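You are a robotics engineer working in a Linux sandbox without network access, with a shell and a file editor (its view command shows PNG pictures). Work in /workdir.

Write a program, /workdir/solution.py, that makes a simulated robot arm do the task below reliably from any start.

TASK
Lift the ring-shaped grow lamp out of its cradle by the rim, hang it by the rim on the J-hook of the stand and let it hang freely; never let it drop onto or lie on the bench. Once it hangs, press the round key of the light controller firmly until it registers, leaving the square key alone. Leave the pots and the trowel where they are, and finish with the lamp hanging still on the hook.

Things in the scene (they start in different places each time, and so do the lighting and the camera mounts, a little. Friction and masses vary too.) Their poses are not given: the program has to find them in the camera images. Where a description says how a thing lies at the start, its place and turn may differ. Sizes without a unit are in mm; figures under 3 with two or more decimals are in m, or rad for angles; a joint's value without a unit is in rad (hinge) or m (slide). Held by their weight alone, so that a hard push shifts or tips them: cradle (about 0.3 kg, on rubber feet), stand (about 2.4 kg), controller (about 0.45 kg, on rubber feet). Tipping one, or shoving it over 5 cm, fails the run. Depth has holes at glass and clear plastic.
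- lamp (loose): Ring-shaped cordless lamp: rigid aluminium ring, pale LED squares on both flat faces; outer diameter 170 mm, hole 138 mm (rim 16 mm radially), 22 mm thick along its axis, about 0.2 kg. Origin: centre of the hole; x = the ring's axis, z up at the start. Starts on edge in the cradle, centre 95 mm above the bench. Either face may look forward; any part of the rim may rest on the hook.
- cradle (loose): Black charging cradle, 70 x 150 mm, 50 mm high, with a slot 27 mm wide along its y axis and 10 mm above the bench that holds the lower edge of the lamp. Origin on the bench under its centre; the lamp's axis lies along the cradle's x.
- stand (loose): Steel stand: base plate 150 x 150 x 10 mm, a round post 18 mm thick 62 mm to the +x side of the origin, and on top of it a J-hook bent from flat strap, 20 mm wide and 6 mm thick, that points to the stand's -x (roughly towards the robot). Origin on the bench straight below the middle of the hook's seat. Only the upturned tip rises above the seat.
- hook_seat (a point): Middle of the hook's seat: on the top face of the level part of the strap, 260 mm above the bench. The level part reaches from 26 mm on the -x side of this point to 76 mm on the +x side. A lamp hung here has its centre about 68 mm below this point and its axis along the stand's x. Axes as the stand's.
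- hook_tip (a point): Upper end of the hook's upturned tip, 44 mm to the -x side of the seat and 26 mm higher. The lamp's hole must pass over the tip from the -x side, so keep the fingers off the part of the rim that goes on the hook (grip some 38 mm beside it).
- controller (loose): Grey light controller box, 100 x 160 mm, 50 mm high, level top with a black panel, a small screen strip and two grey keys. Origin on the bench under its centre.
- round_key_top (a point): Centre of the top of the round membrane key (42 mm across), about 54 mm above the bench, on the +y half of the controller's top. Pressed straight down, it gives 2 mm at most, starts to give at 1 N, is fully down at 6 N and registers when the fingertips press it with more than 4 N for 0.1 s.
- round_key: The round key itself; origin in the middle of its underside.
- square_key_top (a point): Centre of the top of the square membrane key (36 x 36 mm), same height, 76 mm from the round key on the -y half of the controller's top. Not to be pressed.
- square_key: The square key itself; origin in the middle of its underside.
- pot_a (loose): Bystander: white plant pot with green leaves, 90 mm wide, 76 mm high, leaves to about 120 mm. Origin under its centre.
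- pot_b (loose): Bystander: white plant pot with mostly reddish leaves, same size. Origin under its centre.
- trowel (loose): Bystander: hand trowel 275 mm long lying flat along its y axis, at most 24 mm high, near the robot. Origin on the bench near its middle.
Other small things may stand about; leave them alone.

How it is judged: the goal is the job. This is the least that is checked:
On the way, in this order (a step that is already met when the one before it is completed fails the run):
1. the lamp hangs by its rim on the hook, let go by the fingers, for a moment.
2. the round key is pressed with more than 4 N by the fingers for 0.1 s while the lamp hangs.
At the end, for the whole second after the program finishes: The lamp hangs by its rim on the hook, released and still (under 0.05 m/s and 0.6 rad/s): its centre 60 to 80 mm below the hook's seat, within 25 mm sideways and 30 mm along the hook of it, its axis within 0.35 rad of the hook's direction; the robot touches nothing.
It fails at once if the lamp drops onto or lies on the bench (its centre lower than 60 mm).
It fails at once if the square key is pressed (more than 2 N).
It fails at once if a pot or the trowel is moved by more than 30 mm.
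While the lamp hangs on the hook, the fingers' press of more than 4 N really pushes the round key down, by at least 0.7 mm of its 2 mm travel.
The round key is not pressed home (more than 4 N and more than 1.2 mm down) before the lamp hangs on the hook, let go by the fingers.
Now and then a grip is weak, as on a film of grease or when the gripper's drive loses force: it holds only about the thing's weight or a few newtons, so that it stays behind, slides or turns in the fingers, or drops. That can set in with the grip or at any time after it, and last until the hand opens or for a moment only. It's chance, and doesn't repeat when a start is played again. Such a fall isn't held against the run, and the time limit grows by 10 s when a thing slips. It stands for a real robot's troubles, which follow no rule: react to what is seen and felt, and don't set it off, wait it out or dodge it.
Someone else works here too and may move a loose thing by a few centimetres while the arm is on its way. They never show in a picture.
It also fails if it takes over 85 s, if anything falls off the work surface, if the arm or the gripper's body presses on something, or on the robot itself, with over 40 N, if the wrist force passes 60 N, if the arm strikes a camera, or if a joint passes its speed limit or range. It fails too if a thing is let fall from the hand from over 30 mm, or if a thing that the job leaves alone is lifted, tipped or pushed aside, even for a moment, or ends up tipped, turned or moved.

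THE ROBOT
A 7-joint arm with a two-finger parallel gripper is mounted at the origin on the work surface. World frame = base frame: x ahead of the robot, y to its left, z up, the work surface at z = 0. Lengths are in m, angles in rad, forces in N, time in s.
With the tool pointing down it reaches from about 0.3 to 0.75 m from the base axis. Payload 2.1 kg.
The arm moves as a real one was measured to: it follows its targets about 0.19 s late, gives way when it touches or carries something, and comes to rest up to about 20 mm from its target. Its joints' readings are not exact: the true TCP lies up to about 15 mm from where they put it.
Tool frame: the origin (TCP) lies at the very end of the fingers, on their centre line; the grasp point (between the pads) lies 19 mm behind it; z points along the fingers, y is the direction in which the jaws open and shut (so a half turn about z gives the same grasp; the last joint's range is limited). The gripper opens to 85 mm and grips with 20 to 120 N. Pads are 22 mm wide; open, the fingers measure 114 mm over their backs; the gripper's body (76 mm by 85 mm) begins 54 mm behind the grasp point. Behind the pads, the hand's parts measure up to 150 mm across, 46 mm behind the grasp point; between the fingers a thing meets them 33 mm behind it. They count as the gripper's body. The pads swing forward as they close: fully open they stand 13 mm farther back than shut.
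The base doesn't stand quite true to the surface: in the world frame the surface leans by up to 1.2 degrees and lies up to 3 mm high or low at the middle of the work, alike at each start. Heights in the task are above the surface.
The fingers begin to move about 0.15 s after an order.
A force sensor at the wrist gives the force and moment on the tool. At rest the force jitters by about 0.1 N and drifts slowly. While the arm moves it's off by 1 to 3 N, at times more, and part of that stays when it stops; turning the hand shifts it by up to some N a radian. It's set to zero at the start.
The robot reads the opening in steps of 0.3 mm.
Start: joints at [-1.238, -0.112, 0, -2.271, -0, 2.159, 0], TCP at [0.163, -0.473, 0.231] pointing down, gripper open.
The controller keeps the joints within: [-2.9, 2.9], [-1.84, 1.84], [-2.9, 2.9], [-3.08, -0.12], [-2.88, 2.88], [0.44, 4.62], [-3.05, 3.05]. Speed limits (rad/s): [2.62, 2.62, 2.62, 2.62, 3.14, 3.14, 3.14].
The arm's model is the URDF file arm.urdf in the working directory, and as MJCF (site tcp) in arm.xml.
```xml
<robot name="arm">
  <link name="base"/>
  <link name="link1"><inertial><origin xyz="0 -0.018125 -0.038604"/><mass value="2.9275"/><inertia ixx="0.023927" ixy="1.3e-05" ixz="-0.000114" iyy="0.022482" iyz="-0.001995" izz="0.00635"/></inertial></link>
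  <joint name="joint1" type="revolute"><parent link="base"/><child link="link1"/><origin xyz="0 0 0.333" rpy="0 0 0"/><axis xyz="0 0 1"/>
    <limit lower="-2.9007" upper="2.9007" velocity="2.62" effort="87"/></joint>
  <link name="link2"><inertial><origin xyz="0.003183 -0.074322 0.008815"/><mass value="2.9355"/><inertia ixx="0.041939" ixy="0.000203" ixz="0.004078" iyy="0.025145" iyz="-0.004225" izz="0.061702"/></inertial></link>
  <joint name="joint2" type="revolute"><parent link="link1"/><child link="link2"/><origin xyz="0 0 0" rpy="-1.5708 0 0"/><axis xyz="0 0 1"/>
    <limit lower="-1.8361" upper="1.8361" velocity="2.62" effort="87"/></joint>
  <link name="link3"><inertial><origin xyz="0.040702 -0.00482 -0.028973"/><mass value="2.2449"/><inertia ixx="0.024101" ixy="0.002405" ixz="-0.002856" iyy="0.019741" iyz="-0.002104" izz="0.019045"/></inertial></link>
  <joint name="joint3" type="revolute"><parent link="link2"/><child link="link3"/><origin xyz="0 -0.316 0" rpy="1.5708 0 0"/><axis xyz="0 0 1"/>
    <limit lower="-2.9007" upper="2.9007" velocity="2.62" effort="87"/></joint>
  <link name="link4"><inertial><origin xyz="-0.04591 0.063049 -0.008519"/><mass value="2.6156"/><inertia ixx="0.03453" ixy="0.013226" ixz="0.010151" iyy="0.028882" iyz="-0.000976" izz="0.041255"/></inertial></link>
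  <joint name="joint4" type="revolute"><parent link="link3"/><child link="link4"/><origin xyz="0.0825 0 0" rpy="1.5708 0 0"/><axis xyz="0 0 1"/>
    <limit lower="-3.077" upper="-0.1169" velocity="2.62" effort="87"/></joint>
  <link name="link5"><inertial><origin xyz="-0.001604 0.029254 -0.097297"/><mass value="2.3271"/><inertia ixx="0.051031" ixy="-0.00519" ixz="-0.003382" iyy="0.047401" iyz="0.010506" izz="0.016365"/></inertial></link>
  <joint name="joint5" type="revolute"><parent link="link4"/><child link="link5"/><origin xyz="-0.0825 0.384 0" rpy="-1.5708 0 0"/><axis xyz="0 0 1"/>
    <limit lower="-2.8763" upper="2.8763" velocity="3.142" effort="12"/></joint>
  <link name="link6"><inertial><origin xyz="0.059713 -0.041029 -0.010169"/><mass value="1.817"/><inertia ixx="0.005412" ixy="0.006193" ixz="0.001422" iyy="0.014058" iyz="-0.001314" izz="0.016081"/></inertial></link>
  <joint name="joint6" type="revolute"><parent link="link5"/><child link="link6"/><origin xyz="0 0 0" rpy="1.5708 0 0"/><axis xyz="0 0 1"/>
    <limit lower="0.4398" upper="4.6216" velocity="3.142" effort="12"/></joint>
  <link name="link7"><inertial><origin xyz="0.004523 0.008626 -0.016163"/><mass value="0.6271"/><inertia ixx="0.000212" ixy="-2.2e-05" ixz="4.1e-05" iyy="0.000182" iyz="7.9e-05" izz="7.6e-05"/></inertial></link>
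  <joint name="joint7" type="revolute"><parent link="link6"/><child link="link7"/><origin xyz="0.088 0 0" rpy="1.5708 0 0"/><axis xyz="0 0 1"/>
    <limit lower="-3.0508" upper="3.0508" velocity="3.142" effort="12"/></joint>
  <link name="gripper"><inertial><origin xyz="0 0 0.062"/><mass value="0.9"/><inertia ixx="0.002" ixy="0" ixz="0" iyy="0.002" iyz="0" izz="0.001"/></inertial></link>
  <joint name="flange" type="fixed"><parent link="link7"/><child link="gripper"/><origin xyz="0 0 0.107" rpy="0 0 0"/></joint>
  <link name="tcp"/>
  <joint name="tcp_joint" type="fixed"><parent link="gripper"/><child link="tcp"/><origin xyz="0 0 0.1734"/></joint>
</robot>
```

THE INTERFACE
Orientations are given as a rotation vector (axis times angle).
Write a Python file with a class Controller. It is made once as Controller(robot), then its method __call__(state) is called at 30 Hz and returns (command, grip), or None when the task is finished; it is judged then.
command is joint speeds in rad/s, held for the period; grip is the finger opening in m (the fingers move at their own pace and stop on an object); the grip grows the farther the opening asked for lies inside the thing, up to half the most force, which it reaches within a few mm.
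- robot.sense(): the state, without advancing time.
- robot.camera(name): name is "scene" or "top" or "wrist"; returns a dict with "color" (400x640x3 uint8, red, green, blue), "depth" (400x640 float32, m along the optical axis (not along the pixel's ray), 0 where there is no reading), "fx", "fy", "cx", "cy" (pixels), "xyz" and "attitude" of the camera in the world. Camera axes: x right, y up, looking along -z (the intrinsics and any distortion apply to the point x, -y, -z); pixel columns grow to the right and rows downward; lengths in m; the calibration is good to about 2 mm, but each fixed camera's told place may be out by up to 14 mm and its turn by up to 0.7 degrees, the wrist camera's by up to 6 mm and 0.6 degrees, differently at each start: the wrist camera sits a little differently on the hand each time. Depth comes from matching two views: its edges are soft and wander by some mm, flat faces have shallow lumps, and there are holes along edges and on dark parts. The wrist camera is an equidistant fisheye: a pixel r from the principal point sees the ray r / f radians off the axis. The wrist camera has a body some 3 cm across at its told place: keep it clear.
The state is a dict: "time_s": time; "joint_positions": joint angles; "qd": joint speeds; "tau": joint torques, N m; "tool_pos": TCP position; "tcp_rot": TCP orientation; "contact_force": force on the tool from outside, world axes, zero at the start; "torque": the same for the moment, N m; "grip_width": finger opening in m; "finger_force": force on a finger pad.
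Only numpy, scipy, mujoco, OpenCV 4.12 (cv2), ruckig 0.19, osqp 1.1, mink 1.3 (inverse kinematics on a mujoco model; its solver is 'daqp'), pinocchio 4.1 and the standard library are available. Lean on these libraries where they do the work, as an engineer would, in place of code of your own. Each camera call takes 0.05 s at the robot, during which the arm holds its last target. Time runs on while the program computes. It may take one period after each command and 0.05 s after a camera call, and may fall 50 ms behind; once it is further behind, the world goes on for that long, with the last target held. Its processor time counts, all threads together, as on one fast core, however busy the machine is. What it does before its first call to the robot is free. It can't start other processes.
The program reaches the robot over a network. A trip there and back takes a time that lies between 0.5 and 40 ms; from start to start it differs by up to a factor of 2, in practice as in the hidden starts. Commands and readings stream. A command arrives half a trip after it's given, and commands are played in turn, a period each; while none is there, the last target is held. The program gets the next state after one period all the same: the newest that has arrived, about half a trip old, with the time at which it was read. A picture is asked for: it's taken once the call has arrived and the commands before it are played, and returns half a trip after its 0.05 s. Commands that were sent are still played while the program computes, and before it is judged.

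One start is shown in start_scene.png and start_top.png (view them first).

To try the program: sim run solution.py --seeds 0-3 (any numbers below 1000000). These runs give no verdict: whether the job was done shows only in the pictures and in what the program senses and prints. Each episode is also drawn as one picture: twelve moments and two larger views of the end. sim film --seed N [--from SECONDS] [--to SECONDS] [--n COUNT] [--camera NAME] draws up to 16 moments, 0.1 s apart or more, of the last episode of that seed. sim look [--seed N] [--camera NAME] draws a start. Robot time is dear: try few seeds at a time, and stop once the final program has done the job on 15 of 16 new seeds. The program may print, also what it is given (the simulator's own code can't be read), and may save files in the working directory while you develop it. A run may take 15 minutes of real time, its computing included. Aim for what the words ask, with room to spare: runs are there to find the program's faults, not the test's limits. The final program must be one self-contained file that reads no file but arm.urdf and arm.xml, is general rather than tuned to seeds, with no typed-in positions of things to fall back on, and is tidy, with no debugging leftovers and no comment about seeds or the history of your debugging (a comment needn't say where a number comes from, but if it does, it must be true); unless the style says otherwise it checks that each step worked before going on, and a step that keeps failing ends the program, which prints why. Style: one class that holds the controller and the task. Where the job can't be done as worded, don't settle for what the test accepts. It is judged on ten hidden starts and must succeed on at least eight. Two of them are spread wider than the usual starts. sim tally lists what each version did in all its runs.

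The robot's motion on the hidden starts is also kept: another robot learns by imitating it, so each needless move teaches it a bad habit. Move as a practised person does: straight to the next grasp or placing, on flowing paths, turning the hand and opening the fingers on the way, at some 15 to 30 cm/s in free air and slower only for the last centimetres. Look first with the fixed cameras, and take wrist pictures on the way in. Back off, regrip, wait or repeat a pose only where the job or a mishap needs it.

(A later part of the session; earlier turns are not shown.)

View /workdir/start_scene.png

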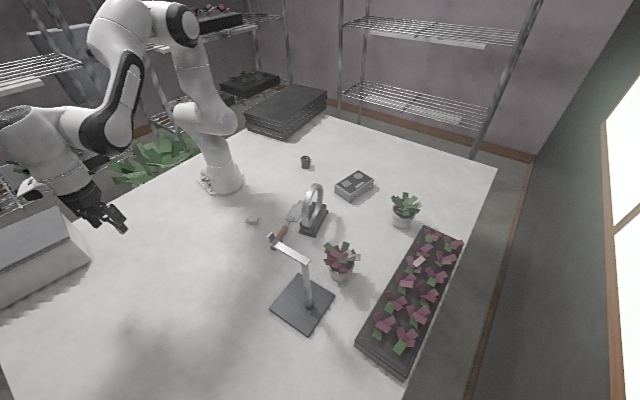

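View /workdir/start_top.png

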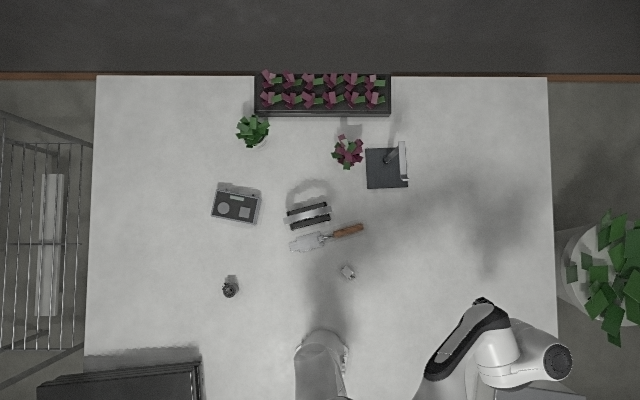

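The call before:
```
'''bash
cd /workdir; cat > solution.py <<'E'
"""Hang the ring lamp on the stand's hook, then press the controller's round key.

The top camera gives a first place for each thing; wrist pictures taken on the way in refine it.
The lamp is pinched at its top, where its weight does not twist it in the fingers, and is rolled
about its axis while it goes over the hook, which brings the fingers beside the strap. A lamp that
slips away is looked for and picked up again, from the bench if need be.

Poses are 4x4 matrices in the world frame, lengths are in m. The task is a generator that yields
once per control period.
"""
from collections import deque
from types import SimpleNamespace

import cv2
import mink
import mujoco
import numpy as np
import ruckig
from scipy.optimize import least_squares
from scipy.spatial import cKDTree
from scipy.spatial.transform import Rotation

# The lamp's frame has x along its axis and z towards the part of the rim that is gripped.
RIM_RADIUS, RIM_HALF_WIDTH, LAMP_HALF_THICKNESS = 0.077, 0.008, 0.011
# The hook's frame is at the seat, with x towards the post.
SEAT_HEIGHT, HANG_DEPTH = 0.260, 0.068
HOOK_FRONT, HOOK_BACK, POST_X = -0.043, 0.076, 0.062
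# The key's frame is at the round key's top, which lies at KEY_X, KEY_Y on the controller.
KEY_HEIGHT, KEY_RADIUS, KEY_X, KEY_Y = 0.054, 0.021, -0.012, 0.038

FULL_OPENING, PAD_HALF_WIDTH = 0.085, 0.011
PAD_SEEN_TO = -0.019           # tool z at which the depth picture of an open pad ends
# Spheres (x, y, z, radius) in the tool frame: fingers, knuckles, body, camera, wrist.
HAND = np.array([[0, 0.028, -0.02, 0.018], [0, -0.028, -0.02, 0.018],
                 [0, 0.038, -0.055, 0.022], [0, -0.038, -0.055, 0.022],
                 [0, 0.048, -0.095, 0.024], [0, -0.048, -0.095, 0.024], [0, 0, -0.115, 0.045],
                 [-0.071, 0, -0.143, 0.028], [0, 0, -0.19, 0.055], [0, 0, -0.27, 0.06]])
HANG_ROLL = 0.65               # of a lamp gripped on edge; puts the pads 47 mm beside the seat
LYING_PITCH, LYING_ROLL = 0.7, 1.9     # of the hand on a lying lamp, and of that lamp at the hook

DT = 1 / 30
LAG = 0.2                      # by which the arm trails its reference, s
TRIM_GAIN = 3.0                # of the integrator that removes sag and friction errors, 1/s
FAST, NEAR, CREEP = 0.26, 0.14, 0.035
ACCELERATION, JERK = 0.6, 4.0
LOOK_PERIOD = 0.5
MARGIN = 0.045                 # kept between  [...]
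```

```text
0 0.138 [ 0.0027 -0.0017] [ 0.5378 -0.3189  0.0931]  -29 [ 0.6602 -0.0031  0.2611]   10 [0.4983 0.3111 0.0602]   -6 1540 1.0 -0.65
1 0.129 [0.0015 0.0042] [0.6044 0.1108 0.0881]   11 [ 0.5474 -0.265   0.245 ]   -4 [0.5179 0.4148 0.0534]  -19 1395 1.0 -0.65
2 0.126 [-0.0045 -0.001 ] [ 0.3936 -0.3094  0.081 ]   -8 [0.5375 0.4225 0.2525]  -23 [ 0.5109 -0.0544  0.0431]  -14 1499 1.0 0.65
3 0.132 [ 0.0038 -0.0005] [0.5389 0.2785 0.1055]  -24 [0.6474 0.1106 0.2698]  -24 [ 0.5849 -0.2369  0.0609]    6 1539 1.0 0.65
4 0.128 [-0.0008  0.0001] [ 0.5957 -0.0645  0.0972]   11 [ 0.5838 -0.3236  0.2622]  -18 [0.5109 0.2516 0.0588]    7 1466 1.0 -0.65
5 0.133 [-0.0018  0.0003] [0.5585 0.2572 0.0811]  -18 [ 0.6641 -0.1228  0.2413]  -18 [ 0.5169 -0.3508  0.0352]  -22 1452 1.0 -0.65
6 0.100 [-0.0003  0.0021] [ 0.4849 -0.3597  0.0846]  -43 [0.6717 0.0357 0.2558]   16 [0.6194 0.3146 0.0528]  -29 1386 1.0 -0.65
7 0.066 [-0.0003 -0.002 ] [ 0.3724 -0.4115  0.083 ]   22 [0.6711 0.1135 0.2536]   21 [0.494  0.279  0.0488]  -27 1509 -1.0 -0.65
8 0.065 [-0.0005 -0.0015] [ 0.5483 -0.248   0.0954]   -6 [0.6112 0.2656 0.2595]   -9 [0.4999 0.0784 0.0556]   35 1401 -1.0 0.65
9 0.074 [0.0007 0.0024] [0.498  0.4164 0.1001]   38 [ 0.4738 -0.2712  0.2588]   -6 [0.5162 0.1263 0.0587]   10 1479 1.0 -0.65
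10 0.063 [ 0.0042 -0.0011] [0.4458 0.2337 0.092 ]  -22 [ 0.5458 -0.2122  0.2525]  -18 [0.4395 0.0112 0.0505]  -14 1319 1.0 -0.65
11 0.070 [0.0031 0.0039] [ 0.4285 -0.3581  0.0842]  -42 [ 0.6702 -0.0772  0.2533]   17 [0.5219 0.3616 0.0573]   13 1496 1.0 -0.65
0 lamp [ 0.5272 -0.3427  0.0903]  -31 -0.001 0.004 0.007
1 lamp [ 0.5269 -0.3394  0.0938]  -31 -0.0 0.005 0.006
2 lamp [ 0.5281 -0.3381  0.0956]  -31 0.017 0.005 0.007
3 lamp [ 0.5277 -0.3375  0.0956]  -30 0.003 0.005 0.007
4 lamp [ 0.5285 -0.3358  0.0956]  -31 0.006 0.005 0.007
5 hook [ 0.6573 -0.0239  0.2596]    9 -0.0 0.005 0.003
6 hook [ 0.6549 -0.0196  0.264 ]    9 0.007 0.004 0.003
7 hook [ 0.652 -0.021  0.262]    9 -0.001 0.004 0.003
8 hook [ 0.652 -0.021  0.262]    9 -0.001 0.004 0.003
9 key [0.4989 0.2946 0.0557]   -7 0.007 0.004 0.007
10 key [0.4994 0.2986 0.0589]   -7 0.017 0.004 0.007
11 key [0.4997 0.2995 0.0588]   -7 0.017 0.004 0.007
12 key [0.498  0.3017 0.0589]   -7 0.017 0.004 0.007
13 key [0.498  0.3017 0.0589]   -7 0.017 0.004 0.007
multiprocessing.pool.RemoteTraceback: 
"""
Traceback (most recent call last):
  File "/workdir/dev/sur.py", line 85, in job
    def job(a): return run(*a)[:2]
                       ~~~^^^^
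  File "/workdir/dev/sur.py", line 73, in run
    t0=time.process_time();r=c(st);cpu=time.process_time()-t0
                             ~^^^^
  File "/workdir/solution.py", line 241, in __call__
    return self.joint_speeds(), self.grip
           ~~~~~~~~~~~~~~~~~^^
  File "/workdir/solution.py", line 701, in joint_speeds
    self.planner.calculate(motion, self.trajectory)
    ~~~~~~~~~~~~~~~~~~~~~~^^^^^^^^^^^^^^^^^^^^^^^^^
ruckig.RuckigError: 
[ruckig] error in step 2 in dof: 2 for t sync: 0.000000 input: 
inp.current_position = [0.6119508733741457, 0.117901879229379, 0.1499224193053206, -1.270549420881451e-21, 4.168990287267259e-22, 1.432925637042457]
inp.current_velocity = [5.421010862427522e-20, 5.421010862422592e-20, 3.849791633896341e-15, -5.421010862427522e-20, 1.355252715606881e-20, 1.705407285864714e-19]
inp.current_acceleration = [0, 0, -1.472901095664921e-12, 0, 0, 2.775557561562891e-17]
inp.target_position = [0.6119508733741457, 0.117901879229379, 0.1499224193053206, 0, 0, 1.432925637042457]
inp.target_velocity = [0, 0, 0, 0, 0, 0]
inp.target_acceleration = [0, 0, 0, 0, 0, 0]
inp.max_velocity = [0.09471830968339764, 0.09471830968339764, 0.09471830968339764, 0.8, 0.8, 1.3]
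inp.max_acceleration = [0.6, 0.6, 0.6, 2, 2, 3]
inp.max_jerk = [4, 4, 4, 14, 14, 20]
inp.max_position = [inf, inf, inf, inf, inf, inf]
inp.min_position = [-inf, -inf, -inf, -inf, -inf, -inf]

"""

The above exception was the direct cause of the following exception:

Traceback (most recent call last):
  File "/workdir/dev/sur.py", line 89, in <module>
    rs=Pool(4).map(job,[(i,ly,mv) for i in range(n)])
ruckig.RuckigError: 
[ruckig] error in step 2 in dof: 2 for t sync: 0.000000 input: 
inp.current_position = [0.6119508733741457, 0.117901879229379, 0.1499224193053206, -1.270549420881451e-21, 4.168990287267259e-22, 1.432925637042457]
inp.current_velocity = [5.421010862427522e-20, 5.421010862422592e-20, 3.849791633896341e-15, -5.421010862427522e-20, 1.355252715606881e-20, 1.705407285864714e-19]
inp.current_acceleration = [0, 0, -1.472901095664921e-12, 0, 0, 2.775557561562891e-17]
inp.target_position = [0.6119508733741457, 0.117901879229379, 0.1499224193053206, 0, 0, 1.432925637042457]
inp.target_velocity = [0, 0, 0, 0, 0, 0]
inp.target_acceleration = [0, 0, 0, 0, 0, 0]
inp.max_velocity = [0.09471830968339764, 0.09471830968339764, 0.09471830968339764, 0.8, 0.8, 1.3]
inp.max_acceleration = [0.6, 0.6, 0.6, 2, 2, 3]
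inp.max_jerk = [4, 4, 4, 14, 14, 20]
inp.max_position = [inf, inf, inf, inf, inf, inf]
inp.min_position = [-inf, -inf, -inf, -inf, -inf, -inf]


real	0m26.411s
user	1m35.854s
sys	0m0.749s
```

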